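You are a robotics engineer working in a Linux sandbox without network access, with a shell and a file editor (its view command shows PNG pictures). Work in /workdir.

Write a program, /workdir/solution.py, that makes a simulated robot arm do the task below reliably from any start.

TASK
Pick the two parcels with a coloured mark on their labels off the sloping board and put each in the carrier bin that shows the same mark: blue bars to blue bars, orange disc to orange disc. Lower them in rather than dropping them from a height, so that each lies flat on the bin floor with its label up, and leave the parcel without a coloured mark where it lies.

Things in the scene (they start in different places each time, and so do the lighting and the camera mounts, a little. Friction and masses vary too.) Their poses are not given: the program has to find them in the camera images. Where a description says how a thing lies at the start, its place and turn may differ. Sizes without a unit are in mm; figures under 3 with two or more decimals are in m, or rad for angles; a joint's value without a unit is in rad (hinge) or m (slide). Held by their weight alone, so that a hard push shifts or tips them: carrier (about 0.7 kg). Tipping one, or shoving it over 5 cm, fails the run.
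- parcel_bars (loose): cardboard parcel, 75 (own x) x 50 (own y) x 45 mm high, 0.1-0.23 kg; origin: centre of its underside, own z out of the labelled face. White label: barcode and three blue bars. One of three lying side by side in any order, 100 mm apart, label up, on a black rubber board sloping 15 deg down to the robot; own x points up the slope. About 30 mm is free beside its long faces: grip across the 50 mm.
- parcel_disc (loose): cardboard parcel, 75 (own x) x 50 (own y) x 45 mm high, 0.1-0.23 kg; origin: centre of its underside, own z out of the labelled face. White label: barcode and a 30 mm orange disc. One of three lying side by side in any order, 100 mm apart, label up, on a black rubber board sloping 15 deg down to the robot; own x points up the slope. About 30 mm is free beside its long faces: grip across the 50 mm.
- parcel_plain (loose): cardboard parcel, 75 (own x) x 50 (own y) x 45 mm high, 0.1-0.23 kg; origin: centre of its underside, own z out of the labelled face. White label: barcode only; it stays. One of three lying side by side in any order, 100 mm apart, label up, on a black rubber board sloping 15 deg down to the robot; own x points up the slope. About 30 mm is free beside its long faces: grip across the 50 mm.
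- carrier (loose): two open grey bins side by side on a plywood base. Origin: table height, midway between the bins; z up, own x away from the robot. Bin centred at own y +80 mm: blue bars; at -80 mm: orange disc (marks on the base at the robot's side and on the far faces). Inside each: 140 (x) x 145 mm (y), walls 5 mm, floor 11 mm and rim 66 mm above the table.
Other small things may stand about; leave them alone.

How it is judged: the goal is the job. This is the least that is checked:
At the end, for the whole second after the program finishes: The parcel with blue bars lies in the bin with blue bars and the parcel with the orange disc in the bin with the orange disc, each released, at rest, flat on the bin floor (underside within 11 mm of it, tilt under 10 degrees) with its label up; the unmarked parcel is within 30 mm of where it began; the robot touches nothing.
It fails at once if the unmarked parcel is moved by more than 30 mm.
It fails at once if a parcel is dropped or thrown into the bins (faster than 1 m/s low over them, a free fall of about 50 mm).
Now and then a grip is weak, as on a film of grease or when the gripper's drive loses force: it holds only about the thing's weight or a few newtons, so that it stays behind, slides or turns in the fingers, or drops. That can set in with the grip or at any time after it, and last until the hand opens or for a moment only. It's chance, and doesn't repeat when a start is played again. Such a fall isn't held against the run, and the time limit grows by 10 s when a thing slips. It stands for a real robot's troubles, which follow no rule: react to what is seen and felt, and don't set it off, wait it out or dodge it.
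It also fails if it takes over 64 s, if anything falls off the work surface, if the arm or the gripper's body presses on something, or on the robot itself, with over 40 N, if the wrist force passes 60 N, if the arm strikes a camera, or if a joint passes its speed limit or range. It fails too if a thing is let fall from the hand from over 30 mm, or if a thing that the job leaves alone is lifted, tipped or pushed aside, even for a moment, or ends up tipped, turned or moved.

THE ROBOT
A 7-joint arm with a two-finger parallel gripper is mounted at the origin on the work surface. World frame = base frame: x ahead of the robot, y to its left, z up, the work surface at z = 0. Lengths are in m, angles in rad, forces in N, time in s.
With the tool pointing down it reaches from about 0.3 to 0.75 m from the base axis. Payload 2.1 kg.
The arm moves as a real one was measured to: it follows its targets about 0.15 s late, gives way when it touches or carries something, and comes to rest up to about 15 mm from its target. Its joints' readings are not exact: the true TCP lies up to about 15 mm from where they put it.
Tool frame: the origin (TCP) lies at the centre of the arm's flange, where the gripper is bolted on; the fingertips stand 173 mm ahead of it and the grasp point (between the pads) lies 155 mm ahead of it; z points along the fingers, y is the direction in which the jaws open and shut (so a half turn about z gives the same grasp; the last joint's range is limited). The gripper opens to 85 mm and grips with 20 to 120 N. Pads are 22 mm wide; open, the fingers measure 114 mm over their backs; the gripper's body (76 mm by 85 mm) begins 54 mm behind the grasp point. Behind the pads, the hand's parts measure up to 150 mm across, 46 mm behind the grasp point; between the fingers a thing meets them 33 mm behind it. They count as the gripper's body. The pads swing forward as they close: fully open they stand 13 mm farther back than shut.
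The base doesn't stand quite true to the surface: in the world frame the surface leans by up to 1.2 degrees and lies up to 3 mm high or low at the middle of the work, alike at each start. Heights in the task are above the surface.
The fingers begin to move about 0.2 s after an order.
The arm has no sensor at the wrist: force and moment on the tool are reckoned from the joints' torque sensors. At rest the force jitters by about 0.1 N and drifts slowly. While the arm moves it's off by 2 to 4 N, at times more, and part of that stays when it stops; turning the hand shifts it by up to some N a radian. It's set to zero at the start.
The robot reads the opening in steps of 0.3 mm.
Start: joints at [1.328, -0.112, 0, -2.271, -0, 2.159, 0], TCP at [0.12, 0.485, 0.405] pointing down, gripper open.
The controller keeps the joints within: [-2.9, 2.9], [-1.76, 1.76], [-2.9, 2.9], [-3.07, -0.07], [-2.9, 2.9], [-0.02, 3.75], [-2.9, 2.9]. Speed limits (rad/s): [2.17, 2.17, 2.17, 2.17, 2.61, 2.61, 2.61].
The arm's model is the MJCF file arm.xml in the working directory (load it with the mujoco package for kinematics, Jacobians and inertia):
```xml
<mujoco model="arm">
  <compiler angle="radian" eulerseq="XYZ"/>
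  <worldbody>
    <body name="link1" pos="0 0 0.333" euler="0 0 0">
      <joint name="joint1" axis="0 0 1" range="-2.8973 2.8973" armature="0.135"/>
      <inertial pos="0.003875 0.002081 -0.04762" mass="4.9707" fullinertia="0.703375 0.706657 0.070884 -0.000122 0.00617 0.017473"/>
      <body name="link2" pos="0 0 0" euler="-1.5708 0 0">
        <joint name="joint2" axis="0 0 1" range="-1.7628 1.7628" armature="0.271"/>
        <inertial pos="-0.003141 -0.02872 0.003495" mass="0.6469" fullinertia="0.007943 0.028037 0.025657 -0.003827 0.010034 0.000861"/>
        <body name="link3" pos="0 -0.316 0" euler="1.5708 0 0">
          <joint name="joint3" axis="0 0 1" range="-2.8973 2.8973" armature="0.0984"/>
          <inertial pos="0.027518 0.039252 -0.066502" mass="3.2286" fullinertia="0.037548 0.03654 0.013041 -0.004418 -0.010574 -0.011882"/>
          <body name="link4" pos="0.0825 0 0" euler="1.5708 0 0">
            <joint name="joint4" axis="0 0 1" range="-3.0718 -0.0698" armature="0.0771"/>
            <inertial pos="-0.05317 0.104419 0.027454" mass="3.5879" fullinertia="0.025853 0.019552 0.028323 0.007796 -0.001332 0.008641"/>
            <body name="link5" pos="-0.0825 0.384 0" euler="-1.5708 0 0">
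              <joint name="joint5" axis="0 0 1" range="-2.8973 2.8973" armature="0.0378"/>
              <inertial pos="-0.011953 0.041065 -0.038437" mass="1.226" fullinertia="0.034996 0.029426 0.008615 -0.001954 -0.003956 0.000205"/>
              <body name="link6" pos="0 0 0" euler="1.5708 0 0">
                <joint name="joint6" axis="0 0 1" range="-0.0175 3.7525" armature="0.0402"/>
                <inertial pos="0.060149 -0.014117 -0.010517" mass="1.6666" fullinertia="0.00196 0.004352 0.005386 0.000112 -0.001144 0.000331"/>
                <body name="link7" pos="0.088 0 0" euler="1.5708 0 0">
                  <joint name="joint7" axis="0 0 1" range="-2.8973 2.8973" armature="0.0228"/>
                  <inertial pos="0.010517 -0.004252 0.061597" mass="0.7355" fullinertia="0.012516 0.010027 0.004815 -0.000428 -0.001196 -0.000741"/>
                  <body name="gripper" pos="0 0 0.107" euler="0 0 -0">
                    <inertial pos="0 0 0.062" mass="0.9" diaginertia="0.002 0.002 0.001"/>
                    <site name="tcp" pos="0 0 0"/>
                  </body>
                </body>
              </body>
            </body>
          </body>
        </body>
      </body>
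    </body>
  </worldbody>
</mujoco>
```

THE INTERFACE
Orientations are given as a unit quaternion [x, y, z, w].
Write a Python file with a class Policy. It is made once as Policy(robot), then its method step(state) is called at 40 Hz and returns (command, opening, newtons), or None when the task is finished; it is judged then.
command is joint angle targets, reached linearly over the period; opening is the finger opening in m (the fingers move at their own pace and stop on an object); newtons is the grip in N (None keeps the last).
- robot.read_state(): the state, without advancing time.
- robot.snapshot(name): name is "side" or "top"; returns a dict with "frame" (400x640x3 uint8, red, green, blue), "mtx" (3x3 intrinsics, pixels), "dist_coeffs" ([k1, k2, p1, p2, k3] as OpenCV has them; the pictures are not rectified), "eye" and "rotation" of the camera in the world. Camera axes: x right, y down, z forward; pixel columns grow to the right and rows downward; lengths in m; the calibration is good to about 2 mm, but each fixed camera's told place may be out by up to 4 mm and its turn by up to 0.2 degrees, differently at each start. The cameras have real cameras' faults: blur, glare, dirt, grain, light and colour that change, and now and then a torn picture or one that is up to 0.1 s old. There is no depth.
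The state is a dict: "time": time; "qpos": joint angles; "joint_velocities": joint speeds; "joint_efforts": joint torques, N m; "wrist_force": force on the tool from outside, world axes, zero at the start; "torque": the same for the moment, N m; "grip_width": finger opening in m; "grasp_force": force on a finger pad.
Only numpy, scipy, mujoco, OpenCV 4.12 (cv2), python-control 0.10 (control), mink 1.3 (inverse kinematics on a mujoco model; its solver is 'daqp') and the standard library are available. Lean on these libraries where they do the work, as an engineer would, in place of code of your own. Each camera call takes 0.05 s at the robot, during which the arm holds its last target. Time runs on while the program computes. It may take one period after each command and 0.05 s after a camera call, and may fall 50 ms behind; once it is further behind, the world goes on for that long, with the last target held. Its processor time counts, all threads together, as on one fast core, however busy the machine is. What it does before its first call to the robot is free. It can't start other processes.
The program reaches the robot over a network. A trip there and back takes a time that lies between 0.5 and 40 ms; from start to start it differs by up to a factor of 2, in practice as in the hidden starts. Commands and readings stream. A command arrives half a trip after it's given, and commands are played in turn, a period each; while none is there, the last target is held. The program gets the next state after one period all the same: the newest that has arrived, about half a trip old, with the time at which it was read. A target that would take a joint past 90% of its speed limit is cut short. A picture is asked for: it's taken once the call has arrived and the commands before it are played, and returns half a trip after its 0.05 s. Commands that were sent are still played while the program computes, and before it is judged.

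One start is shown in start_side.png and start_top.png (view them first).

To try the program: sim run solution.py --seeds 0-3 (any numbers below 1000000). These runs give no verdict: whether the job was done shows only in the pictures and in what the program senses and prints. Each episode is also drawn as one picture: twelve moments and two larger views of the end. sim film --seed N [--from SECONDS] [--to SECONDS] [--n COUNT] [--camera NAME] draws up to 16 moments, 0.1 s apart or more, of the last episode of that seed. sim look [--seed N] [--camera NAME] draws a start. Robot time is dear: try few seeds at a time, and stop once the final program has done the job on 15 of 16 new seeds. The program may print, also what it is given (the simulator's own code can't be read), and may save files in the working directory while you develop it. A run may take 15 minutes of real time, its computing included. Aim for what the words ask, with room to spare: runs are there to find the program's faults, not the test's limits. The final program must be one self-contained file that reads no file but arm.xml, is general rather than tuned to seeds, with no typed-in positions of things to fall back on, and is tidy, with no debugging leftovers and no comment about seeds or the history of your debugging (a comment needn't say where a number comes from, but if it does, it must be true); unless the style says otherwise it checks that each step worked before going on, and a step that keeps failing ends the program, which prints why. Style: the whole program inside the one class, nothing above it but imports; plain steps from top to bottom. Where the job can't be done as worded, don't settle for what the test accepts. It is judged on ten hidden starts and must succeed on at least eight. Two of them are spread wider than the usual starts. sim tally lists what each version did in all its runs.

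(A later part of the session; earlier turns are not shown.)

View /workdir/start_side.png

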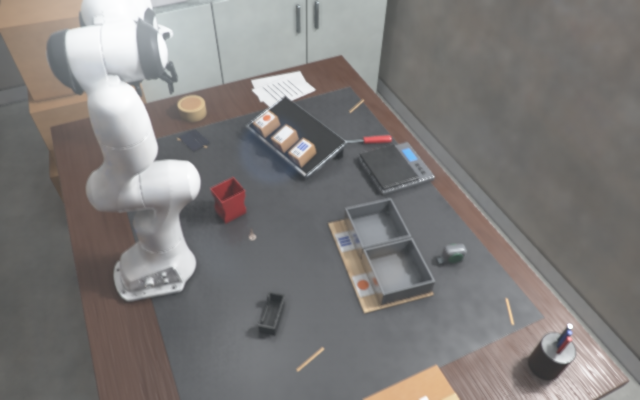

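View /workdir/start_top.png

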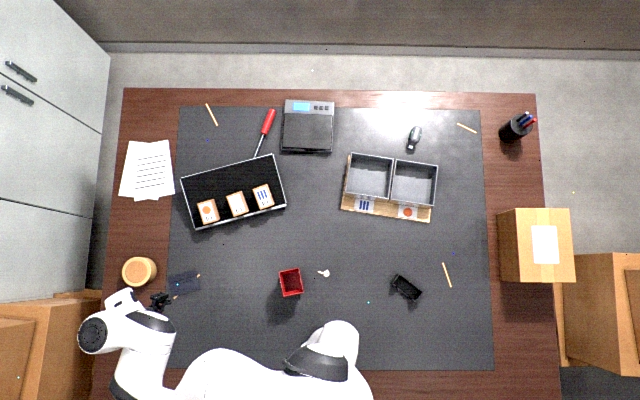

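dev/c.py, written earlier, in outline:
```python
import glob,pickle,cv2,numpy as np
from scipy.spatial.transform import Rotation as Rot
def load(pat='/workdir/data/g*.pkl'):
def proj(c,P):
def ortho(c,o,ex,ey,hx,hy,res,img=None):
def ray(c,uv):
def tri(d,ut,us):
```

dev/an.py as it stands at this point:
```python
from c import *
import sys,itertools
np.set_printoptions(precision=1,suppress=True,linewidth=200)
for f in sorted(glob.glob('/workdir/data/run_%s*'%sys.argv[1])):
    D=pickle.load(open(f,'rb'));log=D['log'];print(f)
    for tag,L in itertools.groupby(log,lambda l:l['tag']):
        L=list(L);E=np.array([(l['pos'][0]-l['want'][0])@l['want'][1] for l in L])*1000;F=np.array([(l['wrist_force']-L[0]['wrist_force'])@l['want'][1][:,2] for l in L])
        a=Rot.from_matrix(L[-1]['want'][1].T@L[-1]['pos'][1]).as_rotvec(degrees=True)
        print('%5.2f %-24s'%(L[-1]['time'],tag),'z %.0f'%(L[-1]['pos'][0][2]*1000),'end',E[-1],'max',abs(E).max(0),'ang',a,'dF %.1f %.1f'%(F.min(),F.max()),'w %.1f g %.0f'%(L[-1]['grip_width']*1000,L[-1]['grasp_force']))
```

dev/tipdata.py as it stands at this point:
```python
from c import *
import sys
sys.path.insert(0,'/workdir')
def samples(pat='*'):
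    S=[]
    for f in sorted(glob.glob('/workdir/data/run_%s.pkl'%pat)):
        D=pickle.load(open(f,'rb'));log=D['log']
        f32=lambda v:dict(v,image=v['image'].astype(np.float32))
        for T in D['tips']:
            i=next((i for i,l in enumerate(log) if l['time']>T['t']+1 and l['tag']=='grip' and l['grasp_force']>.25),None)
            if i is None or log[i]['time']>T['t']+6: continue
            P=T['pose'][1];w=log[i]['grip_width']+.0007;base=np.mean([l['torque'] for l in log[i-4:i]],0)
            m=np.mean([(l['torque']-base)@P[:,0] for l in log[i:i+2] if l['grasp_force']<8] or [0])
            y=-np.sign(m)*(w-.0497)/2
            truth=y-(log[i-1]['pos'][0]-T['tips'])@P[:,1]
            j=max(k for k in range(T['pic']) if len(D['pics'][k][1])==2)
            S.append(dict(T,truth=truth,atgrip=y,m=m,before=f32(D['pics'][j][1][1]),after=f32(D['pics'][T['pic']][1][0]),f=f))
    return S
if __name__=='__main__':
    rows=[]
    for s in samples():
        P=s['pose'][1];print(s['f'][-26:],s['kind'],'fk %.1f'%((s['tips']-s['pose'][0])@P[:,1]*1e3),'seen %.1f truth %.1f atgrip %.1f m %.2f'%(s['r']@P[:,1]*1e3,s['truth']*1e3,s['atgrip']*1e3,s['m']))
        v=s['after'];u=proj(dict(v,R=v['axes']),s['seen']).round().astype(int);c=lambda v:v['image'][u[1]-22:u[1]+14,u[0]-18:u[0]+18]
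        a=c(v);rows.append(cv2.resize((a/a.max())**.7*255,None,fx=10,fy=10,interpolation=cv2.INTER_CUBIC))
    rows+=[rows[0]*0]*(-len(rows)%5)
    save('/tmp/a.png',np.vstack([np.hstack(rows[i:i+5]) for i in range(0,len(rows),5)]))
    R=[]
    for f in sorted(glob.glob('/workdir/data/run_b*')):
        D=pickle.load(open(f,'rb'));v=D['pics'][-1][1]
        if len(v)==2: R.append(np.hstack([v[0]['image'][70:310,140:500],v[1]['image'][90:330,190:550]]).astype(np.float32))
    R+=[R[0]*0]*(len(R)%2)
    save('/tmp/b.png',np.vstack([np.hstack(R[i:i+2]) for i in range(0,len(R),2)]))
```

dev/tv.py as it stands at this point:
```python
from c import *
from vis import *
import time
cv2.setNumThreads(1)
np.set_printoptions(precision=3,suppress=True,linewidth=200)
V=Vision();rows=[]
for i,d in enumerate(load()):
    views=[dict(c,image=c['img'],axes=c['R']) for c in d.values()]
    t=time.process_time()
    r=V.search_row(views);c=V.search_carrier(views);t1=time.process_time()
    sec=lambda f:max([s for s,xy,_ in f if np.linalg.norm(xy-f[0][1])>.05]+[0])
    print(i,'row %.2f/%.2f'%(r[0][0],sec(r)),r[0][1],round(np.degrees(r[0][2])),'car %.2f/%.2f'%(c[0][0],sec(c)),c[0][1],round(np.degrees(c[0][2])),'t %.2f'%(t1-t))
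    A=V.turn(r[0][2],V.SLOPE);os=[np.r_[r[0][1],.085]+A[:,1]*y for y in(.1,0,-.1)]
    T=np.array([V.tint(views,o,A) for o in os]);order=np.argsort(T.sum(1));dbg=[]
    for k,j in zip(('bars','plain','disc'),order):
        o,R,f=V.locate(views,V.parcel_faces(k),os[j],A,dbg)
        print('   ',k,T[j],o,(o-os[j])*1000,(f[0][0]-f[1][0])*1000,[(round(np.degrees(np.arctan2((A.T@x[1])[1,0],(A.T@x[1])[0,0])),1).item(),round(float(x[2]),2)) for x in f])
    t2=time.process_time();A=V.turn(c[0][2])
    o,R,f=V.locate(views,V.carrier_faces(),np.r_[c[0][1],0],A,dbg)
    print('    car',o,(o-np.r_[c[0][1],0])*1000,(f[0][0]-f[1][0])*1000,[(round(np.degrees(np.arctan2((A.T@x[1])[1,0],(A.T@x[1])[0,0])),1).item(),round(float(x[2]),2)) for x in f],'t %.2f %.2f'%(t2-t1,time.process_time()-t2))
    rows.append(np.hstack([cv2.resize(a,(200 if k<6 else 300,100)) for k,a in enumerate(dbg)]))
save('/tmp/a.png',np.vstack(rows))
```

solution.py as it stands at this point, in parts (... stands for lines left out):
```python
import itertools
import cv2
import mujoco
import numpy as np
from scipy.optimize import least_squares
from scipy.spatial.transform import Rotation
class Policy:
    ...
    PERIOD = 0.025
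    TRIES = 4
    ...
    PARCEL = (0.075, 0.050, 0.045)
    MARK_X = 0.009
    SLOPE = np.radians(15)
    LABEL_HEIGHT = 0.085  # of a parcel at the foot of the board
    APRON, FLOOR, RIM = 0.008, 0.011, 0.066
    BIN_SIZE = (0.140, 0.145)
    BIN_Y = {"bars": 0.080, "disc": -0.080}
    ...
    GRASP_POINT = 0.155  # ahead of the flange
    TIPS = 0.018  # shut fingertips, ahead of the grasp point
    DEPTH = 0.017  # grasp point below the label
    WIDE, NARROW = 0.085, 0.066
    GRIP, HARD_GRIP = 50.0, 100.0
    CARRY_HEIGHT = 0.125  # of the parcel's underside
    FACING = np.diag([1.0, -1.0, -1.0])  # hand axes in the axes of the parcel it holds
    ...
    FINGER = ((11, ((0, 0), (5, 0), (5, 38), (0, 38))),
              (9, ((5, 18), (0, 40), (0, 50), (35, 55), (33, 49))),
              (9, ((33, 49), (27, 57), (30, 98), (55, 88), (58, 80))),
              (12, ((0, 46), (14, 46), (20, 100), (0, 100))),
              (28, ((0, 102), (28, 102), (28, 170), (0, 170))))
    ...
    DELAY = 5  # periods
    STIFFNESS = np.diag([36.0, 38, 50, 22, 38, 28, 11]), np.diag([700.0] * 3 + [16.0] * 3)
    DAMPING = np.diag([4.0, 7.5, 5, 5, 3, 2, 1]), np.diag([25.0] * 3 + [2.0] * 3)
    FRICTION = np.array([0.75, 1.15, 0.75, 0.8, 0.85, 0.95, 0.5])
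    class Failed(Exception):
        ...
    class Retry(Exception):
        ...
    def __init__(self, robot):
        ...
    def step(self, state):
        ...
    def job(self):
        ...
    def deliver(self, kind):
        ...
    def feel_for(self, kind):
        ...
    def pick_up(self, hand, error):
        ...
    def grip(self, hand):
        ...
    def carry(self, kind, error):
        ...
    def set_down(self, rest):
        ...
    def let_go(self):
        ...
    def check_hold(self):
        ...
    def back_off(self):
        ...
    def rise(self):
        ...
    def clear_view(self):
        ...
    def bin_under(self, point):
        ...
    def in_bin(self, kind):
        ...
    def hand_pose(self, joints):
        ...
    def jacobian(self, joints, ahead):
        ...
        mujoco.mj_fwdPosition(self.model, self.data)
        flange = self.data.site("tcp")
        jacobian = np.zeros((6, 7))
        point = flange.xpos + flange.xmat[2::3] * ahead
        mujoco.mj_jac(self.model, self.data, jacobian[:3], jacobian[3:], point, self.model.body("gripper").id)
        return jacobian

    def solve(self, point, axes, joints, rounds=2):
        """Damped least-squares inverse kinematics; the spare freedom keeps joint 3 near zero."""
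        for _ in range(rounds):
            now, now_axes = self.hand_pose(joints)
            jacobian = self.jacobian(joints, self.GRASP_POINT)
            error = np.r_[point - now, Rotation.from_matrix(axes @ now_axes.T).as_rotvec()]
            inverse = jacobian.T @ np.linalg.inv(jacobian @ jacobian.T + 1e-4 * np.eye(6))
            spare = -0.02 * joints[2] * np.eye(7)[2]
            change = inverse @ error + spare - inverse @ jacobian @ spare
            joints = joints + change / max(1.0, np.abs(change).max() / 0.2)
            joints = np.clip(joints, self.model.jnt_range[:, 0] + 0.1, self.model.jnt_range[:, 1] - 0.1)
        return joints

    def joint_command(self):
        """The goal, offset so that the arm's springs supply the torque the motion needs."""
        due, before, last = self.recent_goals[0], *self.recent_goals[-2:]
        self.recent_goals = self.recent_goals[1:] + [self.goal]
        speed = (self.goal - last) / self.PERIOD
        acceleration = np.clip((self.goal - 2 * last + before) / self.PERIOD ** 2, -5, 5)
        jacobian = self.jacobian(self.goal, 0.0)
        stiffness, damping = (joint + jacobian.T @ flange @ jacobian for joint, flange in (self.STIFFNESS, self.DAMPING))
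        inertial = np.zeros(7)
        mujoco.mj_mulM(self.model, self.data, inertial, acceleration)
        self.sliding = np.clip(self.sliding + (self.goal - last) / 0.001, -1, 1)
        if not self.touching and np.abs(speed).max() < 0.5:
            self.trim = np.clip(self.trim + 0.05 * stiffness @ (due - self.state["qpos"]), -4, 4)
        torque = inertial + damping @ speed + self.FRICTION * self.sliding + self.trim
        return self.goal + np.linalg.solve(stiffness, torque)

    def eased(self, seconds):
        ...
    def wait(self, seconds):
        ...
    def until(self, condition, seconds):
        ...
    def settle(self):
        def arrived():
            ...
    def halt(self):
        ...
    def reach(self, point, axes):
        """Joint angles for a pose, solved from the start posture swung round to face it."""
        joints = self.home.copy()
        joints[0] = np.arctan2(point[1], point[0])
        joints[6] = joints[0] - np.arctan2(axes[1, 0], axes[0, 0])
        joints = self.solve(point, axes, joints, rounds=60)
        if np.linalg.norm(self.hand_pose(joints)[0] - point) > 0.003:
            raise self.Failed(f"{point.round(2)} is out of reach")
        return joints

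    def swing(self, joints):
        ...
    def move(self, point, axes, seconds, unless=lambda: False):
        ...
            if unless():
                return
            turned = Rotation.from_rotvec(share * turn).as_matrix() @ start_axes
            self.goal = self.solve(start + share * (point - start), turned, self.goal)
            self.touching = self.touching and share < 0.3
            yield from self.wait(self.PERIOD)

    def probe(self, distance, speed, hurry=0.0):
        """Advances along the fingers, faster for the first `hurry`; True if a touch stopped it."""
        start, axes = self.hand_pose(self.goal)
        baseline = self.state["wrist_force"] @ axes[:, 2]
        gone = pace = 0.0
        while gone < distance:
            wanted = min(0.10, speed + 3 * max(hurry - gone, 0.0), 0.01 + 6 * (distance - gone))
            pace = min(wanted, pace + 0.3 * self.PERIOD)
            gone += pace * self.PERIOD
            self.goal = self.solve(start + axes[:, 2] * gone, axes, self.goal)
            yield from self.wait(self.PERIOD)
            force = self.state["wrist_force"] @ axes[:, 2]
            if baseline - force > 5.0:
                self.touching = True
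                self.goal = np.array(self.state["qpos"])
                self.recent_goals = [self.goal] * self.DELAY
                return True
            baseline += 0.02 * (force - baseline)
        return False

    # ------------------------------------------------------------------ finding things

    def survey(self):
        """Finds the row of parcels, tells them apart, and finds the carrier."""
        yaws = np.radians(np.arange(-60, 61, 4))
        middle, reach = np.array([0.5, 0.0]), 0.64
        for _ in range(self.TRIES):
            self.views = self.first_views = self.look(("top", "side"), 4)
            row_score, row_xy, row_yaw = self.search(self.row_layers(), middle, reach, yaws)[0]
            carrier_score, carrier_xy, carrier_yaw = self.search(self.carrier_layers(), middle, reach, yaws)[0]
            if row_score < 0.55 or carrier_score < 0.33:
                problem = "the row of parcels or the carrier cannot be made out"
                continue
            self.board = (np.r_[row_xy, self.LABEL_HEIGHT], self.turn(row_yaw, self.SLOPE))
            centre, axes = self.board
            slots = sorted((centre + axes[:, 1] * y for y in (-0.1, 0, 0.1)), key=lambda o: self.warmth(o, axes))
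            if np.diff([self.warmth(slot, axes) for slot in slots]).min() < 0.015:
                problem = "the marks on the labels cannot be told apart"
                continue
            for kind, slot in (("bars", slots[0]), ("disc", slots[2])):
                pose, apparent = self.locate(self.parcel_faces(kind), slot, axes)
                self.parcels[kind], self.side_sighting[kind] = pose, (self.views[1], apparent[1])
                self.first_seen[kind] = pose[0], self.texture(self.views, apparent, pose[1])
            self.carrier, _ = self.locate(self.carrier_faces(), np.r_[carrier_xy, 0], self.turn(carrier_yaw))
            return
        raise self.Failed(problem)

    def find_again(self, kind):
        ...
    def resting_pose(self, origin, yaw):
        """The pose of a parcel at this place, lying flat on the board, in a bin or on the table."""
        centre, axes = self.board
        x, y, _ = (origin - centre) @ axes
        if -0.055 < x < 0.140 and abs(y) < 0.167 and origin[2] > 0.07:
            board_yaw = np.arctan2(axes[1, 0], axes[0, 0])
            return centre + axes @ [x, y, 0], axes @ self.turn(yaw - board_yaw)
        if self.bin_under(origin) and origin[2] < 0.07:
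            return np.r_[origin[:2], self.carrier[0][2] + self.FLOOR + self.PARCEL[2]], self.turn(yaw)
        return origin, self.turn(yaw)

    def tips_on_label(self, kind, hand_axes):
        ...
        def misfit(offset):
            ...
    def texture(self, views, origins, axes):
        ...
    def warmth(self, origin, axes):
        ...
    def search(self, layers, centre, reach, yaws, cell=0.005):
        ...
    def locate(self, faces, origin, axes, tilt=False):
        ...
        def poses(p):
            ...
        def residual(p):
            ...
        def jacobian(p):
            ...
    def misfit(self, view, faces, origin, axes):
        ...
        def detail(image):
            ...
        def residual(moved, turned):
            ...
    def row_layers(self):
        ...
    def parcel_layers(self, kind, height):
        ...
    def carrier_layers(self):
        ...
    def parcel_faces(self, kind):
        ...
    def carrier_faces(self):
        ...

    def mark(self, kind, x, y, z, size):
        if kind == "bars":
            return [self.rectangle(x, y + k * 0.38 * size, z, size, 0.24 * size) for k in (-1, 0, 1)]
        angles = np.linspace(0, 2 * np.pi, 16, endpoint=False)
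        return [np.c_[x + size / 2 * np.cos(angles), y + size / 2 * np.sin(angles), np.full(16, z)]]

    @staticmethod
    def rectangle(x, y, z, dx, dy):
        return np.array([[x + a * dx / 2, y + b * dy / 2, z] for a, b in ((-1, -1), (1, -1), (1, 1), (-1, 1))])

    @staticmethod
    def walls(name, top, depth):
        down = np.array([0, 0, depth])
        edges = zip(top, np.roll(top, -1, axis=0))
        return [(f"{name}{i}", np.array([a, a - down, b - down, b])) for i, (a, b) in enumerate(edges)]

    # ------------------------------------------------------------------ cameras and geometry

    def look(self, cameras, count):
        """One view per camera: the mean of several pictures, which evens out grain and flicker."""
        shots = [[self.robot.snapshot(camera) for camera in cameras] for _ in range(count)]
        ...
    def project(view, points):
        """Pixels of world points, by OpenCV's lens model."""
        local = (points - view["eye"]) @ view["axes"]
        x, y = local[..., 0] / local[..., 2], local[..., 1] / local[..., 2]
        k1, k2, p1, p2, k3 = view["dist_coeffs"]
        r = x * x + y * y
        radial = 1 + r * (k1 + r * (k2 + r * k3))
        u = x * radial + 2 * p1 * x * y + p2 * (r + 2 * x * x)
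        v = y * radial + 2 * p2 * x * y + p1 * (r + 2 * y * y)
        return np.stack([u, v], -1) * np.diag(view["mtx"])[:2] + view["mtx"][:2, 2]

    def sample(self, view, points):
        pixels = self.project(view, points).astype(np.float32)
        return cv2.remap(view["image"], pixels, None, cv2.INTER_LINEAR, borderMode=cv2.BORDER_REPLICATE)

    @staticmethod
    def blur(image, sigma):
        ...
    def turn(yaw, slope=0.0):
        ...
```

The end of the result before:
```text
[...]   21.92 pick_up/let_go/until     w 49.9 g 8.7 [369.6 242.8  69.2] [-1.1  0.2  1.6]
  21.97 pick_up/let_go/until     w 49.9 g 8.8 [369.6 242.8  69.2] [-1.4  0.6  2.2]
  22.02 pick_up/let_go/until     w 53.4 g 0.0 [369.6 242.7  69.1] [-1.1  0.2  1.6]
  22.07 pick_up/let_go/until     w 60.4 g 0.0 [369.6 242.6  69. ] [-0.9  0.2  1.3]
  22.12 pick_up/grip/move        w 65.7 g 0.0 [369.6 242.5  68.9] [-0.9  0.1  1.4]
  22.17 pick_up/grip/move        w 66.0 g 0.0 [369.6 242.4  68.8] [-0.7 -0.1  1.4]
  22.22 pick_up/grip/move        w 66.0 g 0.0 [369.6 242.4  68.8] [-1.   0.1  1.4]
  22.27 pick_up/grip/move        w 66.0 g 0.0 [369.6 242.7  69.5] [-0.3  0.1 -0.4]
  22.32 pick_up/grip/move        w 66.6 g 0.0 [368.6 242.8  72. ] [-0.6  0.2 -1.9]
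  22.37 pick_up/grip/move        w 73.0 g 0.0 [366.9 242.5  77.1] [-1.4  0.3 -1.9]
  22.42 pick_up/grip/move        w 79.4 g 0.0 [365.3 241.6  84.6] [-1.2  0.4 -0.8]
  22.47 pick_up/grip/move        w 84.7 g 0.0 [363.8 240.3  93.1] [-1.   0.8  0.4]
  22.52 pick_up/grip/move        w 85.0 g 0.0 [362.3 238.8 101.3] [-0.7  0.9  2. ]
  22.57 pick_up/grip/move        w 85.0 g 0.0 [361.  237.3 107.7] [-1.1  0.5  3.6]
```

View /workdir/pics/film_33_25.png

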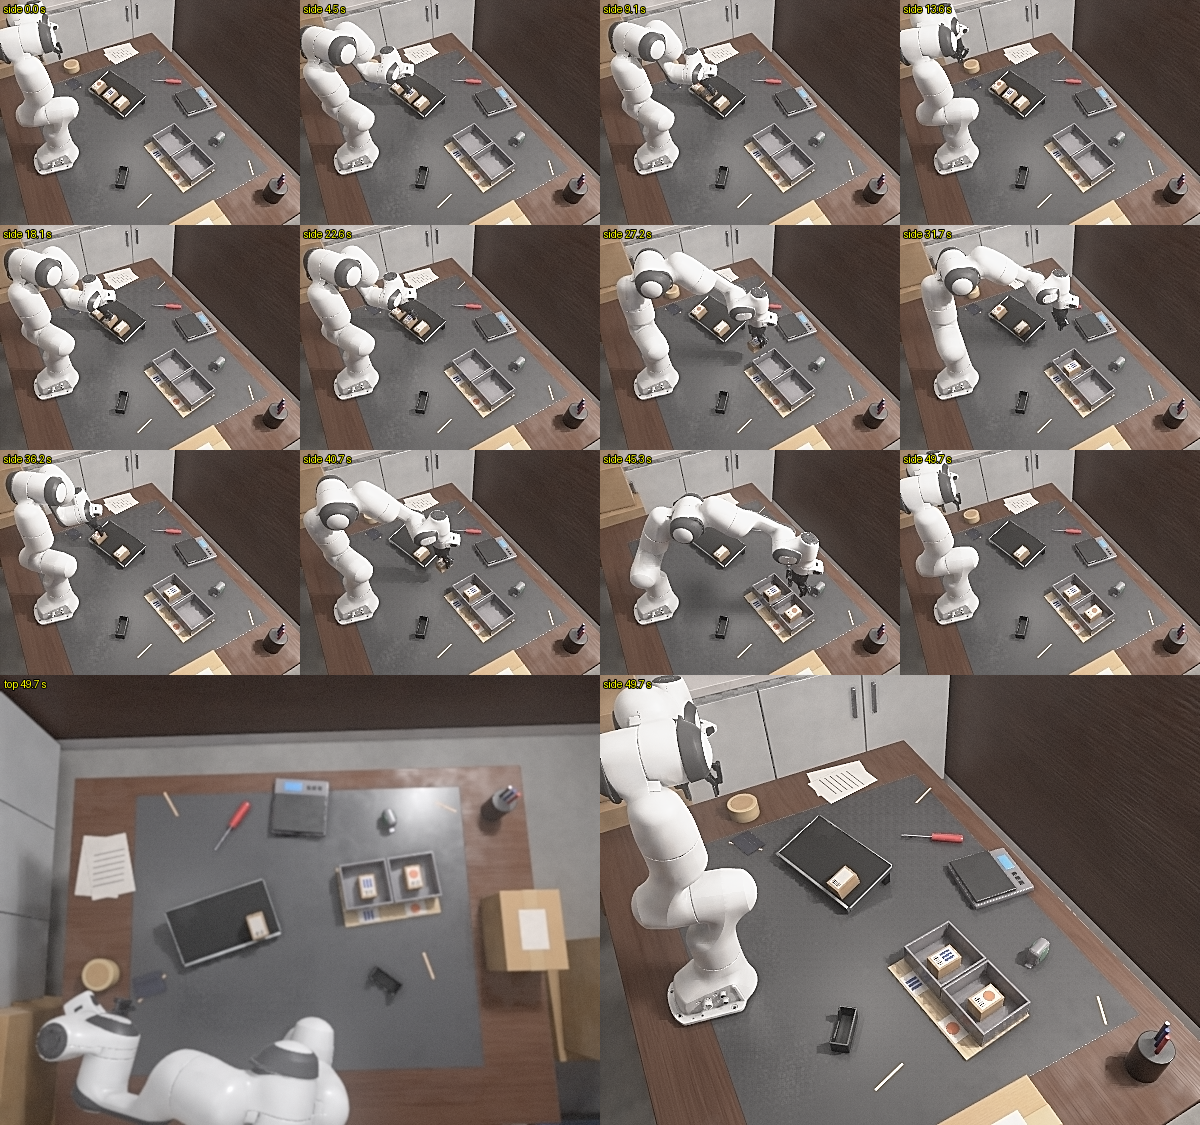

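```bash
cd /workdir/dev; sed -i "s/l\['tag'\]=='grip'/l['tag'].endswith('grip')/" tipdata.py; python tipdata.py | grep _c_; cat > mg.py <<'E'
from c import *
import sys,itertools
np.set_printoptions(precision=1,suppress=True,linewidth=200)
E=[];N={}
for f in sorted(glob.glob('/workdir/data/run_%s*'%sys.argv[1])):
    D=pickle.load(open(f,'rb'))
    for T in D['tips']:
        o=T['pose'][0];e=T['tips']-T['r']-o;a=np.arctan2(o[1],o[0]);E.append([*(Rot.from_euler('z',-a).apply(e)*1000),np.hypot(*o[:2])*100,np.degrees(a)])
    for tag,L in itertools.groupby(D['log'],lambda l:l['tag']):
        if tag.endswith('probe'):
            L=list(L);F=[l['wrist_force']@l['want'][1][:,2] for l in L];b=F[0];S=[]
            for x in F:S.append(b-x);b+=.02*(x-b)
            N.setdefault(tag,[]).append(max(S[:-8] or [0]))
E=np.array(E);print(E[::2]);print(E.mean(0),E.std(0))
for k,v in N.items():print(k,np.array(v))
E
python mg.py '[bc]'
```

```text
_c_1799220351085013270.pkl bars fk -0.5 seen -7.0 truth -2.0 atgrip 5.1 m -0.60
_c_1799220351085013270.pkl disc fk -0.6 seen -9.0 truth -2.5 atgrip 6.6 m -0.63
_c_1799220351977947006.pkl bars fk -0.0 seen -18.0 truth -12.2 atgrip 5.9 m -0.79
_c_1799220351977947006.pkl disc fk -0.1 seen -17.0 truth -11.2 atgrip 5.9 m -0.56
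_c_1799220352417985280.pkl bars fk -0.2 seen -2.0 truth 2.6 atgrip 4.4 m -0.76
_c_1799220352417985280.pkl disc fk -0.2 seen 0.0 truth 3.5 atgrip 3.5 m -0.60
_c_1799220354214200673.pkl bars fk -0.1 seen -1.0 truth 1.2 atgrip 2.1 m -0.88
_c_1799220354214200673.pkl disc fk -0.2 seen -6.0 truth -0.7 atgrip 5.1 m -1.13
_c_1799220376997652675.pkl bars fk 0.6 seen 4.0 truth 6.9 atgrip 2.8 m -0.50
_c_1799220376997652675.pkl disc fk 0.0 seen -2.0 truth 2.8 atgrip 5.1 m -0.82
_c_1799220411475556240.pkl bars fk 0.1 seen -3.0 truth -6.8 atgrip -3.5 m 0.27
_c_1799220411475556240.pkl bars fk -0.1 seen -1.0 truth -4.8 atgrip -3.5 m 0.50
_c_1799220411475556240.pkl disc fk 0.2 seen -8.0 truth -8.9 atgrip -0.6 m 0.48
[[  2.9   9.    2.9  63.7 -35.8]
 [  3.6   4.1   9.2  52.5  30.3]
 [ 13.3   1.7   4.   42.   -5.3]
 [  6.5   0.4  -0.4  41.9  22.7]
 [ 10.    3.2   4.1  50.9 -29.8]
 [  5.6   4.8  -0.1  68.8  27.1]
 [  8.8   1.4  12.5  43.2  12.8]
 [ 18.3   4.2   6.6  59.   32.7]
 [  1.7   3.5   3.7  53.9 -28.2]
 [  8.8   3.3   4.6  54.9 -29.4]
 [  5.3  -0.7  17.6  68.6 -36.1]
 [ 17.4  -2.   -1.6  42.2  33. ]
 [ 14.2   2.1  -4.   46.2  45.8]]
[ 9.3  3.3  4.9 52.9  2.6] [ 5.1  2.8  5.7  8.1 28.5]
feel_for/probe [0.8 1.9 0.3 0.2 1.3 0.5 1.8 1.1 1.2 0.9 0.  1.8 1.7 2.1 2.3 1.9 2.  2.3 1.8 1.5 2.8 1.8 1.6 0.7 1.6]
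grip/probe [3.  1.  1.7 1.1 1.9 1.7 1.4 1.3 1.5 1.4 1.8 1.4]
set_down/probe [3.5 0.  1.9 1.3 1.6 1.7 1.3 1.1 0.7 1.2 1.6 1.5 1.6 1.6 1.1 1.2 2.2 2.2 2.1]
pick_up/grip/probe [1.6 1.4 1.6 1.8 1.4 1.3 0.8 1.8 0.8 1.3 1.6 1.9 1.9 0.2 1.5]
pick_up/probe [0.  0.  1.3]
```

```bash
cd /workdir/dev; cat > tt.py <<'E'
exec(open('tf.py').read().split('class P(')[0])
class P(Policy):
    def look(s,c,n): return s.nxt
S=samples('*');p=P(Rb())
def F(t,e,k,w): return ((11,((0,0),(t,0),(t,38),(0,38))),(w,((t,18),(0,40),(0,50),(e+2,55),(e,49))),(w,((e,49),(27,57),(30,98),(k-3,88),(k,80))),(12,((0,46),(14,46),(20,100),(0,100))),(28,((0,102),(28,102),(28,170),(0,170))))
for v in((5,33,58,9),(7,33,58,9),(7,35,58,9),(7,35,60,9),(8,36,61,9),(7,36,61,10),(9,36,61,9)):
    p.FINGER=F(*v);E=[]
    for s in S:
        p.nxt=[s['after']];p.parcels[s['kind']]=s['pose'];p.side_sighting[s['kind']]=(s['before'],s['seen']);E.append((p.tips_on_label(s['kind'],s['ax'])@s['pose'][1][:,1]-s['truth'])*1e3)
    E=np.array(E);print(v,len(E),'mean %.1f sd %.1f max %.1f'%(E.mean(),E.std(),abs(E).max()))
E
OMP_NUM_THREADS=1 python tt.py; sed -n 1,260p ../solution.py
```

```text
(5, 33, 58, 9) 29 mean -2.0 sd 3.3 max 6.5
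(7, 33, 58, 9) 29 mean -1.1 sd 3.4 max 6.2
(7, 35, 58, 9) 29 mean -0.9 sd 3.6 max 6.2
(7, 35, 60, 9) 29 mean -0.4 sd 3.4 max 5.8
(8, 36, 61, 9) 29 mean 0.4 sd 3.7 max 6.8
(7, 36, 61, 10) 29 mean -0.0 sd 3.5 max 6.8
(9, 36, 61, 9) 29 mean 0.9 sd 3.6 max 6.8
import itertools

import cv2
import mujoco
import numpy as np
from scipy.optimize import least_squares
from scipy.spatial.transform import Rotation


class Policy:
    """Sorts the two marked parcels from the sloping board into their bins.

    The job is a generator that yields once per control period. A pose is a pair
    (origin, axes). A parcel's origin is the centre of its label; the hand's is
    the grasp point. Lengths are in m.
    """

    PERIOD = 0.025
    TRIES = 4

    # The things
    PARCEL = (0.075, 0.050, 0.045)
    MARK_X = 0.009
    SLOPE = np.radians(15)
    LABEL_HEIGHT = 0.085  # of a parcel at the foot of the board
    APRON, FLOOR, RIM = 0.008, 0.011, 0.066
    BIN_SIZE = (0.140, 0.145)
    BIN_Y = {"bars": 0.080, "disc": -0.080}

    # The hand
    GRASP_POINT = 0.155  # ahead of the flange
    TIPS = 0.018  # shut fingertips, ahead of the grasp point
    DEPTH = 0.017  # grasp point below the label
    WIDE, NARROW = 0.085, 0.066
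    GRIP, HARD_GRIP = 50.0, 100.0
    CARRY_HEIGHT = 0.125  # of the parcel's underside
    FACING = np.diag([1.0, -1.0, -1.0])  # hand axes in the axes of the parcel it holds
    # Convex pieces of one shut finger, in mm: half width, and corners as (sideways, behind the tip)
    FINGER = ((11, ((0, 0), (5, 0), (5, 38), (0, 38))),
              (9, ((5, 18), (0, 40), (0, 50), (35, 55), (33, 49))),
              (9, ((33, 49), (27, 57), (30, 98), (55, 88), (58, 80))),
              (12, ((0, 46), (14, 46), (20, 100), (0, 100))),
              (28, ((0, 102), (28, 102), (28, 170), (0, 170))))

    # The arm, as fitted to logged motions: a delay, then springs and dampers on the joints
    # and on the flange (three for shifts, three for turns), against dry friction in the joints.
    DELAY = 5  # periods
    STIFFNESS = np.diag([36.0, 38, 50, 22, 38, 28, 11]), np.diag([700.0] * 3 + [16.0] * 3)
    DAMPING = np.diag([4.0, 7.5, 5, 5, 3, 2, 1]), np.diag([25.0] * 3 + [2.0] * 3)
    FRICTION = np.array([0.75, 1.15, 0.75, 0.8, 0.85, 0.95, 0.5])

    class Failed(Exception):
        """The job cannot go on."""

    class Retry(Exception):
        """This attempt at a parcel went wrong; look again and start it over."""

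    def __init__(self, robot):
        cv2.setNumThreads(1)
        self.model = mujoco.MjModel.from_xml_path("arm.xml")
        self.data = mujoco.MjData(self.model)
        self.robot = robot
        self.state = robot.read_state()
        self.home = np.array(self.state["qpos"])
        self.goal = self.home.copy()
        self.recent_goals = [self.goal] * self.DELAY
        self.sliding = np.zeros(7)
        self.trim = np.zeros(7)
        self.touching = False
        self.holding = self.weak = False
        self.parcels, self.side_sighting, self.first_seen, self.last_at = {}, {}, {}, {}
        self.opening, self.newtons = self.WIDE, self.GRIP
        self.script = self.job()

    def step(self, state):
        self.state = state
        try:
            next(self.script)
        except StopIteration:
            return None
        except self.Failed as reason:
            print(f"Stopped: {reason}")
            return None
        return self.joint_command(), self.opening, self.newtons

    # ------------------------------------------------------------------ the job

    def job(self):
        self.survey()
        astray = list(self.BIN_Y)
        for _ in range(self.TRIES):
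            for kind in astray:
                yield from self.deliver(kind)
            yield from self.clear_view()
            for kind in self.BIN_Y:
                self.find_again(kind)
            astray = [kind for kind in self.BIN_Y if not self.in_bin(kind)]
            if not astray:
                print("Done: both parcels lie label up in their bins.")
                return
        raise self.Failed(f"the {astray[0]} parcel keeps ending up badly placed")

    def deliver(self, kind):
        for _ in range(self.TRIES):
            try:
                hand, error = yield from self.feel_for(kind)
                yield from self.pick_up(hand, error)
                rest = yield from self.carry(kind, error)
                yield from self.set_down(rest)
                return
            except self.Retry as reason:
                print(f"The {kind} parcel: {reason}; looking again.")
            finally:
                self.last_at[kind] = self.hand_pose(self.state["qpos"])[0]
            yield from self.back_off()
            yield from self.clear_view()
            self.find_again(kind)
            if self.in_bin(kind):
                return
        raise self.Failed(f"the {kind} parcel was not delivered in {self.TRIES} tries")

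    def feel_for(self, kind):
        """Touches the label with shut fingers and sees where they landed. Returns the hand pose
        for the grip, and how far the arm's reckoning of the label lies from the cameras'."""
        origin, axes = self.parcels[kind]
        normal = axes[:, 2]
        facing = axes @ self.FACING
        if facing[:2, 0] @ self.turn(0.5 * np.arctan2(origin[1], origin[0]))[:2, 0] < 0:
            facing = facing @ self.turn(np.pi)
        self.opening, self.newtons = 0.0, self.GRIP
        hover = origin + normal * (self.TIPS + 0.030)
        yield from self.swing(self.reach(origin + normal * (0.190 - origin[2]), facing))
        yield from self.move(hover, facing, 0.6)
        yield from self.settle()
        if not (yield from self.probe(0.055, 0.025, hurry=0.010)):
            raise self.Retry("the fingers did not meet its label")
        yield from self.wait(0.15)
        point, hand_axes = self.hand_pose(self.state["qpos"])
        tips = point + hand_axes[:, 2] * self.TIPS
        label = tips - self.tips_on_label(kind, hand_axes)
        return (label - normal * self.DEPTH, facing), label - origin

    def pick_up(self, hand, error):
        """Grips and lifts. If the grip goes weak on the way up, puts the parcel back and grips anew."""
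        point, axes = hand
        height = self.CARRY_HEIGHT + self.PARCEL[2] - self.DEPTH + error[2]
        lifted = point + axes[:, 2] * max(height - point[2], 0.030) / axes[2, 2]
        for _ in range(self.TRIES):
            yield from self.grip(hand)
            yield from self.move(lifted, axes, 1.0, unless=lambda: self.weak)
            if not self.weak:
                return
            print("The grip is weak; putting the parcel back to grip it anew.")
            yield from self.halt()
            distance = (point - self.hand_pose(self.goal)[0]) @ axes[:, 2]
            yield from self.probe(distance, 0.03, hurry=distance - 0.020)
            yield from self.let_go()
        raise self.Retry("the grip stays weak")

    def grip(self, hand):
        point, axes = hand
        above = self.DEPTH + self.TIPS + 0.008
        self.opening = self.NARROW + 0.004 if self.bin_under(point) else self.WIDE
        self.newtons = self.GRIP
        yield from self.move(point - axes[:, 2] * above, axes, 0.5)
        if not (yield from self.until(lambda: self.state["grip_width"] > self.opening - 0.003, 1.2)):
            raise self.Retry("the fingers did not open")
        yield from self.settle()
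        if (yield from self.probe(above, 0.05)):
            raise self.Retry("a finger was stopped on the way down")
        yield from self.wait(0.1)
        self.touching = True
        while self.opening > 0.035:
            self.opening -= 0.06 * self.PERIOD
            yield
        self.opening = 0.0
        yield from self.until(lambda: self.state["grasp_force"] > 0.9 * self.GRIP, 0.6)
        self.holding, self.weak = True, False
        yield from self.wait(0.1)

    def carry(self, kind, error):
        """Brings the parcel level over its bin. Returns the grasp point's height for it to rest there.
        The arm's error is mostly the same along the arm, so it is turned with the base joint."""
        point, _ = self.hand_pose(self.goal)
        origin, axes = self.carrier
        floor = origin + axes @ [0, self.BIN_Y[kind], self.FLOOR]
        floor = floor + self.turn(np.arctan2(floor[1], floor[0]) - np.arctan2(point[1], point[0])) @ error
        below = self.PARCEL[2] - self.DEPTH
        over = np.r_[floor[:2], floor[2] - self.FLOOR + self.CARRY_HEIGHT + below]
        yield from self.move(over, axes @ self.FACING, 1.0 + np.linalg.norm(over - point) / 0.45)
        yield from self.settle()
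        return floor[2] + below

    def set_down(self, rest):
        distance = self.hand_pose(self.goal)[0][2] - rest
        if not (yield from self.probe(distance + 0.030, 0.03, hurry=distance - 0.020)):
            raise self.Failed("the parcel did not meet the bin floor")
        if self.hand_pose(self.state["qpos"])[0][2] - rest > 0.045:
            raise self.Failed("the parcel was stopped high above the bin floor")
        yield from self.let_go()
        yield from self.rise()

    def let_go(self):
        self.holding = False
        self.opening = min(max(self.state["grip_width"] + 0.012, self.NARROW), self.WIDE)
        if not (yield from self.until(lambda: self.state["grip_width"] > self.opening - 0.003, 1.5)):
            raise self.Failed("the fingers do not open")

    def check_hold(self):
        """Runs in every period of a motion: squeezes harder if the grip weakens, notices a loss."""
        if not self.holding:
            return
        if abs(self.state["grip_width"] - self.PARCEL[1]) > 0.007:
            self.holding = False
            raise self.Retry("it is not squarely between the fingers")
        if self.state["grasp_force"] < 0.8 * self.GRIP:
            self.weak, self.newtons = True, self.HARD_GRIP

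    def back_off(self):
        """Stops, lowers anything still pinched until it rests, and rises."""
        yield from self.halt()
        if self.state["grip_width"] > 0.010 and self.state["grasp_force"] > 10 and self.opening == 0:
            yield from self.probe(self.hand_pose(self.goal)[0][2], 0.04)
            yield from self.let_go()
        yield from self.rise()

    def rise(self):
        point, axes = self.hand_pose(self.goal)
        yield from self.move(point - axes[:, 2] * max(0.170 - point[2], 0.020), axes, 0.8)

    def clear_view(self):
        yield from self.swing(self.home)
        self.views = self.look(("top", "side"), 4)

    def bin_under(self, point):
        origin, axes = self.carrier
        x, y, _ = (point - origin) @ axes
        for kind, centre in self.BIN_Y.items():
            if abs(x) < self.BIN_SIZE[0] / 2 and abs(y - centre) < self.BIN_SIZE[1] / 2:
                return kind
        return None

    def in_bin(self, kind):
        origin, axes = self.parcels[kind]
        lift = origin[2] - self.carrier[0][2] - self.FLOOR - self.PARCEL[2]
        return self.bin_under(origin) == kind and lift < 0.012 and axes[2, 2] > np.cos(np.radians(12))

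    # ------------------------------------------------------------------ moving

    def hand_pose(self, joints):
        self.data.qpos[:] = joints
        mujoco.mj_kinematics(self.model, self.data)
        axes = self.data.site("tcp").xmat.reshape(3, 3).copy()
        return self.data.site("tcp").xpos + axes[:, 2] * self.GRASP_POINT, axes

    def jacobian(self, joints, ahead):
        """Of the point that lies `ahead` of the flange."""
        self.data.qpos[:] = joints
        mujoco.mj_fwdPosition(self.model, self.data)
        flange = self.data.site("tcp")
```

```bash
cd /workdir; python - <<'E'
s=open('solution.py').read()
def rep(a,b):
    global s
    assert s.count(a)==1,a
    s=s.replace(a,b)
def between(a,b,new):
    global s
    i=s.index(a);j=s.index(b,i);s=s[:i]+new+s[j:]
rep("import mujoco\n","import mink\nimport mujoco\n")
rep('''    GRIP, HARD_GRIP = 50.0, 100.0
''','''    GRIP = 50.0  # N
    TOUCH = 6.5  # N; a smaller change may come from the motion alone
''')
between("    FINGER = ","              (12, ",'''    FINGER = ((11, ((0, 0), (7, 0), (7, 38), (0, 38))),
              (9, ((7, 18), (0, 40), (0, 50), (37, 55), (35, 49))),
              (9, ((35, 49), (27, 57), (30, 98), (57, 88), (60, 80))),
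''')
rep('''0.95, 0.5])
''','''0.95, 0.5])
    USUAL_ERROR = (0.008, 0.002, 0.004)  # joint readings less the truth: outwards, sideways, up
    LONGEST_REACH = 0.765
''')
rep('''        self.robot = robot
''','''        self.posture = mink.Configuration(self.model)
        self.flange_task = mink.FrameTask("tcp", "site", position_cost=1.0, orientation_cost=1.0)
        self.elbow_task = mink.PostureTask(self.model, cost=0.0015 * np.eye(7)[2])
        self.elbow_task.set_target(np.zeros(7))
        self.limits = [mink.ConfigurationLimit(self.model, min_distance_from_limits=0.08)]
        self.robot = robot
''')
rep("        self.opening, self.newtons = self.WIDE, self.GRIP\n","        self.error = np.array(self.USUAL_ERROR)\n        self.opening = self.WIDE\n")
rep("self.opening, self.newtons\n\n","self.opening, self.GRIP\n\n")
between("                hand, error = yield","                return\n            except",'''                hand = yield from self.feel_for(kind)
                yield from self.pick_up(hand)
                rest = yield from self.carry(kind)
                yield from self.set_down(rest)
''')
between("    def feel_for","    def let_go",'''    def feel_for(self, kind):
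        """Touches the label with shut fingers and sees where they landed, which measures the error
        between the arm and the cameras. Returns the hand pose for the grip."""
        origin, axes = self.parcels[kind]
        normal = axes[:, 2]
        facing = axes @ self.FACING
        if facing[:, 0] @ self.turn(self.bearing(origin) / 2)[:, 0] < 0:
            facing = facing @ self.turn(np.pi)
        label = self.for_arm(origin)
        self.opening = 0.0
        yield from self.swing(self.reach(label + normal * (0.195 - label[2]), facing))
        yield from self.move(label + normal * (self.TIPS + 0.028), facing, 0.6)
        yield from self.settle()
        if not (yield from self.probe(-normal * 0.050, 0.025, hurry=0.008)):
            raise self.Retry("the fingers did not meet its label")
        yield from self.wait(0.15)
        point, hand_axes = self.hand_pose(self.state["qpos"])
        label = point + hand_axes[:, 2] * self.TIPS - self.tips_on_label(kind, hand_axes)
        self.error = (label - origin) @ self.turn(self.bearing(origin))
        return label - normal * self.DEPTH, facing

    def pick_up(self, hand):
        """Grips and lifts. If the grip goes weak on the way up, puts the parcel back and grips anew."""
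        point, axes = hand
        height = self.CARRY_HEIGHT + self.PARCEL[2] - self.DEPTH + self.error[2]
        lifted = np.r_[point[:2], max(height, point[2] + 0.030)]
        for _ in range(self.TRIES):
            yield from self.grip(hand)
            yield from self.move(lifted, axes, 1.0, unless=lambda: self.weak)
            if not self.weak:
                return
            print("The grip is weak; putting the parcel back to grip it anew.")
            yield from self.halt()
            way = point - self.hand_pose(self.goal)[0]
            yield from self.probe(way, 0.03, hurry=np.linalg.norm(way) - 0.020)
            yield from self.let_go()
        raise self.Retry("the grip stays weak")

    def grip(self, hand):
        """Off the board the fingers open less, as a fallen parcel may lie close to a wall."""
        point, axes = hand
        way = axes[:, 2] * (self.DEPTH + self.TIPS + 0.008)
        self.opening = self.WIDE if self.over_board(point) else self.NARROW + 0.006
        yield from self.move(point - way, axes, 0.5)
        if not (yield from self.until(lambda: self.state["grip_width"] > self.opening - 0.003, 1.2)):
            raise self.Retry("the fingers did not open")
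        yield from self.settle()
        if (yield from self.probe(way, 0.05)):
            raise self.Retry("a finger was stopped on the way down")
        yield from self.wait(0.1)
        self.touching = True
        while self.opening > 0.035:
            self.opening -= 0.06 * self.PERIOD
            yield
        self.opening = 0.0
        yield from self.until(lambda: self.state["grasp_force"] > 0.9 * self.GRIP, 0.6)
        self.holding, self.weak = True, False
        yield from self.wait(0.1)

    def carry(self, kind):
        """Brings the parcel level over its bin. Returns the hand's height for it to rest on the floor."""
        origin, axes = self.carrier
        floor = self.for_arm(origin + axes @ [0, self.BIN_Y[kind], self.FLOOR])
        too_far = np.clip(np.linalg.norm(floor[:2]) - self.LONGEST_REACH, 0, 0.018)
        floor -= self.turn(self.bearing(floor))[:, 0] * too_far
        rest = floor[2] + self.PARCEL[2] - self.DEPTH
        over = np.r_[floor[:2], rest - self.FLOOR + self.CARRY_HEIGHT]
        distance = np.linalg.norm(over - self.hand_pose(self.goal)[0])
        yield from self.move(over, axes @ self.FACING, 1.0 + distance / 0.45)
        return rest

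    def set_down(self, rest):
        """Lowers the parcel until the floor is felt. An early touch counts only if it comes twice
        and below the rim: the parcel has then slid or turned in the fingers."""
        earlier_gap = np.inf
        for _ in range(self.TRIES):
            yield from self.settle()
            gap = self.hand_pose(self.goal)[0][2] - rest
            if not (yield from self.probe(np.r_[0, 0, -gap - 0.030], 0.03, hurry=gap - 0.020)):
                raise self.Failed("the parcel did not meet the bin floor")
            point, axes = self.hand_pose(self.goal)
            gap = point[2] - rest
            if gap < 0.015 or earlier_gap - 0.005 < gap < 0.045:
                yield from self.let_go()
                yield from self.rise()
                return
            earlier_gap = gap
            yield from self.move(point + [0, 0, 0.012], axes, 0.4)
        raise self.Failed("the parcel keeps being stopped high above the bin floor")

''')
rep("squeezes harder if the grip weakens, notices a loss.","notices a lost parcel or a weak grip.")
rep("self.weak, self.newtons = True, self.HARD_GRIP","self.weak = True")
rep('self.state["grasp_force"] > 10 and self.opening == 0','self.state["grasp_force"] > 2 and self.opening == 0')
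rep("self.probe(self.hand_pose(self.goal)[0][2], 0.04)","self.probe(self.hand_pose(self.goal)[0] * [0, 0, -1], 0.04)")
rep("max(0.170 - point[2], 0.020)","max(0.175 - point[2], 0.020)")
rep('''    def bin_under(self''','''    def for_arm(self, point):
        """Where the arm must aim for a point the cameras saw; its error turns with the base joint."""
        return point + self.turn(self.bearing(point)) @ self.error

    def over_board(self, point):
        centre, axes = self.board
        x, y, _ = (point - centre) @ axes
        return -0.055 < x < 0.140 and abs(y) < 0.167

    def bin_under(self''')
between("        x, y, _ = (origin - centre) @ axes\n        if -0.055","        if self.bin_under(origin) and",'''        if self.over_board(origin) and origin[2] > 0.07:
            on_slope = origin - axes[:, 2] * ((origin - centre) @ axes[:, 2])
            return on_slope, axes @ self.turn(yaw - self.bearing(axes[:, 0]))
''')
between("    def jacobian(self, joints","    def joint_command",'''    def solve(self, point, axes, joints, rounds=2):
        """Inverse kinematics from the given joint angles; the spare freedom keeps joint 3 near zero."""
        flange = point - axes[:, 2] * self.GRASP_POINT
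        self.flange_task.set_target(mink.SE3.from_rotation_and_translation(mink.SO3.from_matrix(axes), flange))
        self.posture.update(joints)
        for _ in range(rounds):
            change = mink.solve_ik(self.posture, [self.flange_task, self.elbow_task], 1.0, "daqp",
                                   damping=1e-4, limits=self.limits)
            self.posture.integrate_inplace(change / max(1.0, np.abs(change).max() / 0.2), 1.0)
        return self.posture.q.copy()

''')
rep('''        jacobian = self.jacobian(self.goal, 0.0)
''','''        self.data.qpos[:] = self.goal
        mujoco.mj_fwdPosition(self.model, self.data)
        jacobian = np.zeros((6, 7))
        mujoco.mj_jacSite(self.model, self.data, jacobian[:3], jacobian[3:], self.model.site("tcp").id)
''')
rep("joints[0] = np.arctan2(point[1], point[0])","joints[0] = self.bearing(point)")
rep("joints[0] - np.arctan2(axes[1, 0], axes[0, 0])","joints[0] - self.bearing(axes[:, 0])")
between("    def probe(","    # ------------------------------------------------------------------ finding",'''    def probe(self, way, speed, hurry=0.0):
        """Advances by the vector `way`, faster for the first `hurry`. True if a touch stopped it."""
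        start, axes = self.hand_pose(self.goal)
        distance = np.linalg.norm(way)
        direction = way / max(distance, 1e-9)
        baseline = self.state["wrist_force"] @ direction
        gone = pace = 0.0
        while gone < distance:
            wanted = min(0.10, speed + 3 * max(hurry - gone, 0.0), 0.01 + 6 * (distance - gone))
            pace = min(wanted, pace + 0.3 * self.PERIOD)
            gone += pace * self.PERIOD
            self.goal = self.solve(start + direction * gone, axes, self.goal)
            yield from self.wait(self.PERIOD)
            force = self.state["wrist_force"] @ direction
            if baseline - force > self.TOUCH:
                self.touching = True
                self.goal = np.array(self.state["qpos"])
                self.recent_goals = [self.goal] * self.DELAY
                return True
            baseline += 0.02 * (force - baseline)
        return False

''')
rep("np.array([0.5, 0.0]), 0.64","np.array([0.5, 0.0]), 0.70")
between('''        """Pixels of world points, by''',"    def sample",'''        local = ((points - view["eye"]) @ view["axes"]).reshape(-1, 1, 3)
        pixels, _ = cv2.projectPoints(local, np.zeros(3), np.zeros(3), view["mtx"], view["dist_coeffs"])
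        return pixels.reshape(*points.shape[:-1], 2)

''')
rep('''    @staticmethod
    def turn(''','''    @staticmethod
    def bearing(vector):
        return np.arctan2(vector[1], vector[0])

    @staticmethod
    def turn(''')
open('solution.py','w').write(s)

f=open('dev/fake.py').read()
f=f[:f.index('class P(Policy)')]+'''
import time
class P(Policy):
    def job(s):
        (bx,by,byaw),(cx,cy,cyaw)=s.case
        A=s.turn(byaw,s.SLOPE)@s.FACING;o=np.array([bx,by,.085]);n=-A[:,2]
        s.tag='swing';yield from s.swing(s.reach(o+n*.11,A))
        s.tag='hover';yield from s.move(o+n*.046,A,.6);yield from s.settle()
        s.tag='in';yield from s.probe(-n*.063,.05);yield from s.wait(.3)
        s.tag='lift';yield from s.move(np.r_[(o-n*.017)[:2],.155],A,1)
        s.carrier=(np.array([cx,cy-.08,0]),s.turn(cyaw))
        s.tag='carry';yield from s.carry('bars');yield from s.settle()
        s.tag='down';yield from s.probe(np.r_[0,0,-.115],.03,.095);yield from s.wait(.4)
        s.tag='rise';yield from s.rise()
        s.tag='next';yield from s.swing(s.reach(o+n*.11,A))
        s.tag='home';yield from s.swing(s.home)
lim=np.array([2.17]*4+[2.61]*3)
for case in (((.47,.27,-.2),(.6,-.2,.1)),((.31,.05,-.6),(.66,-.42,.3)),((.68,.42,.6),(.40,-.2,-.4)),((.4,-.52,.6),(.62,.48,-.4)),((.70,-.3,-.5),(.38,.5,.4)),((.33,.5,-.7),(.45,-.55,.4)),((.75,.05,.5),(.5,-.4,0))):
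    r=R(0);p=P(r);p.case=case;L=[];G=[p.goal]*5;T=[]
    while True:
        t=time.process_time();o=p.step(r.read_state());T.append(time.process_time()-t)
        if o is None:break
        w=p.hand_pose(G[-5]);G.append(p.goal);x=p.hand_pose(r.q)[0];L.append((p.tag,np.linalg.norm(x-w[0])*1000,(abs(r.v)/lim).max(),x[2],np.minimum(r.q-r.m.jnt_range[:,0],r.m.jnt_range[:,1]-r.q).min()));r.go(o[0],o[1])
    print(case,'t %.1f speed %.2f range %.2f cpu %.3f/%.4f'%(r.t,max(l[2] for l in L),min(l[4] for l in L),max(T),np.mean(T)))
    print('    ',' '.join('%s %.0f/%.0f'%(t,max(x[1] for x in l),min(x[3] for x in l)*1e3) for t,l in((t,list(l)) for t,l in itertools.groupby(L,lambda l:l[0]))))
'''
open('dev/fake.py','w').write(f)
E
OMP_NUM_THREADS=1 python dev/fake.py; cd dev; OMP_NUM_THREADS=1 python tf.py c | grep -v cand
```

```text
((0.47, 0.27, -0.2), (0.6, -0.2, 0.1)) t 14.4 speed 0.60 range 0.63 cpu 0.005/0.0002
     swing 6/190 hover 5/128 in 3/69 lift 3/69 carry 6/152 down 2/42 rise 7/42 next 7/173 home 5/190
((0.31, 0.05, -0.6), (0.66, -0.42, 0.3)) t 17.7 speed 1.27 range -0.01 cpu 0.004/0.0001
     swing 6/191 hover 26/128 in 7/69 lift 3/69 carry 16/154 down 5/42 rise 6/42 next 8/174 home 6/192
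((0.68, 0.42, 0.6), (0.4, -0.2, -0.4)) t 13.9 speed 0.52 range 0.62 cpu 0.004/0.0002
     swing 12/191 hover 5/128 in 3/69 lift 4/69 carry 8/152 down 2/42 rise 6/42 next 12/174 home 11/191
((0.4, -0.52, 0.6), (0.62, 0.48, -0.4)) t 19.0 speed 0.86 range 0.60 cpu 0.004/0.0001
     swing 12/191 hover 5/128 in 3/69 lift 3/69 carry 9/152 down 2/42 rise 6/42 next 9/171 home 12/191
((0.7, -0.3, -0.5), (0.38, 0.5, 0.4)) t 16.3 speed 0.63 range 0.70 cpu 0.004/0.0002
     swing 13/191 hover 5/128 in 4/69 lift 4/69 carry 8/152 down 2/42 rise 6/42 next 12/173 home 12/191
((0.33, 0.5, -0.7), (0.45, -0.55, 0.4)) t 19.0 speed 1.10 range 0.21 cpu 0.004/0.0001
     swing 3/191 hover 5/128 in 3/69 lift 3/69 carry 9/152 down 2/42 rise 7/42 next 8/172 home 2/191
((0.75, 0.05, 0.5), (0.5, -0.4, 0)) t 14.2 speed 0.58 range 0.80 cpu 0.004/0.0002
     swing 12/191 hover 5/128 in 4/69 lift 3/69 carry 4/152 down 3/42 rise 7/42 next 9/173 home 10/190
[] nan nan
numpy/_core/_methods.py:222: RuntimeWarning: Degrees of freedom <= 0 for slice
  ret = _var(a, axis=axis, dtype=dtype, out=out, ddof=ddof,
numpy/_core/_methods.py:180: RuntimeWarning: invalid value encountered in divide
  arrmean = um.true_divide(arrmean, div, out=arrmean,
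numpy/_core/_methods.py:214: RuntimeWarning: invalid value encountered in scalar divide
  ret = ret.dtype.type(ret / rcount)
numpy/_core/fromnumeric.py:3860: RuntimeWarning: Mean of empty slice.
  return _methods._mean(a, axis=axis, dtype=dtype,
numpy/_core/_methods.py:144: RuntimeWarning: invalid value encountered in scalar divide
  ret = ret.dtype.type(ret / rcount)
```

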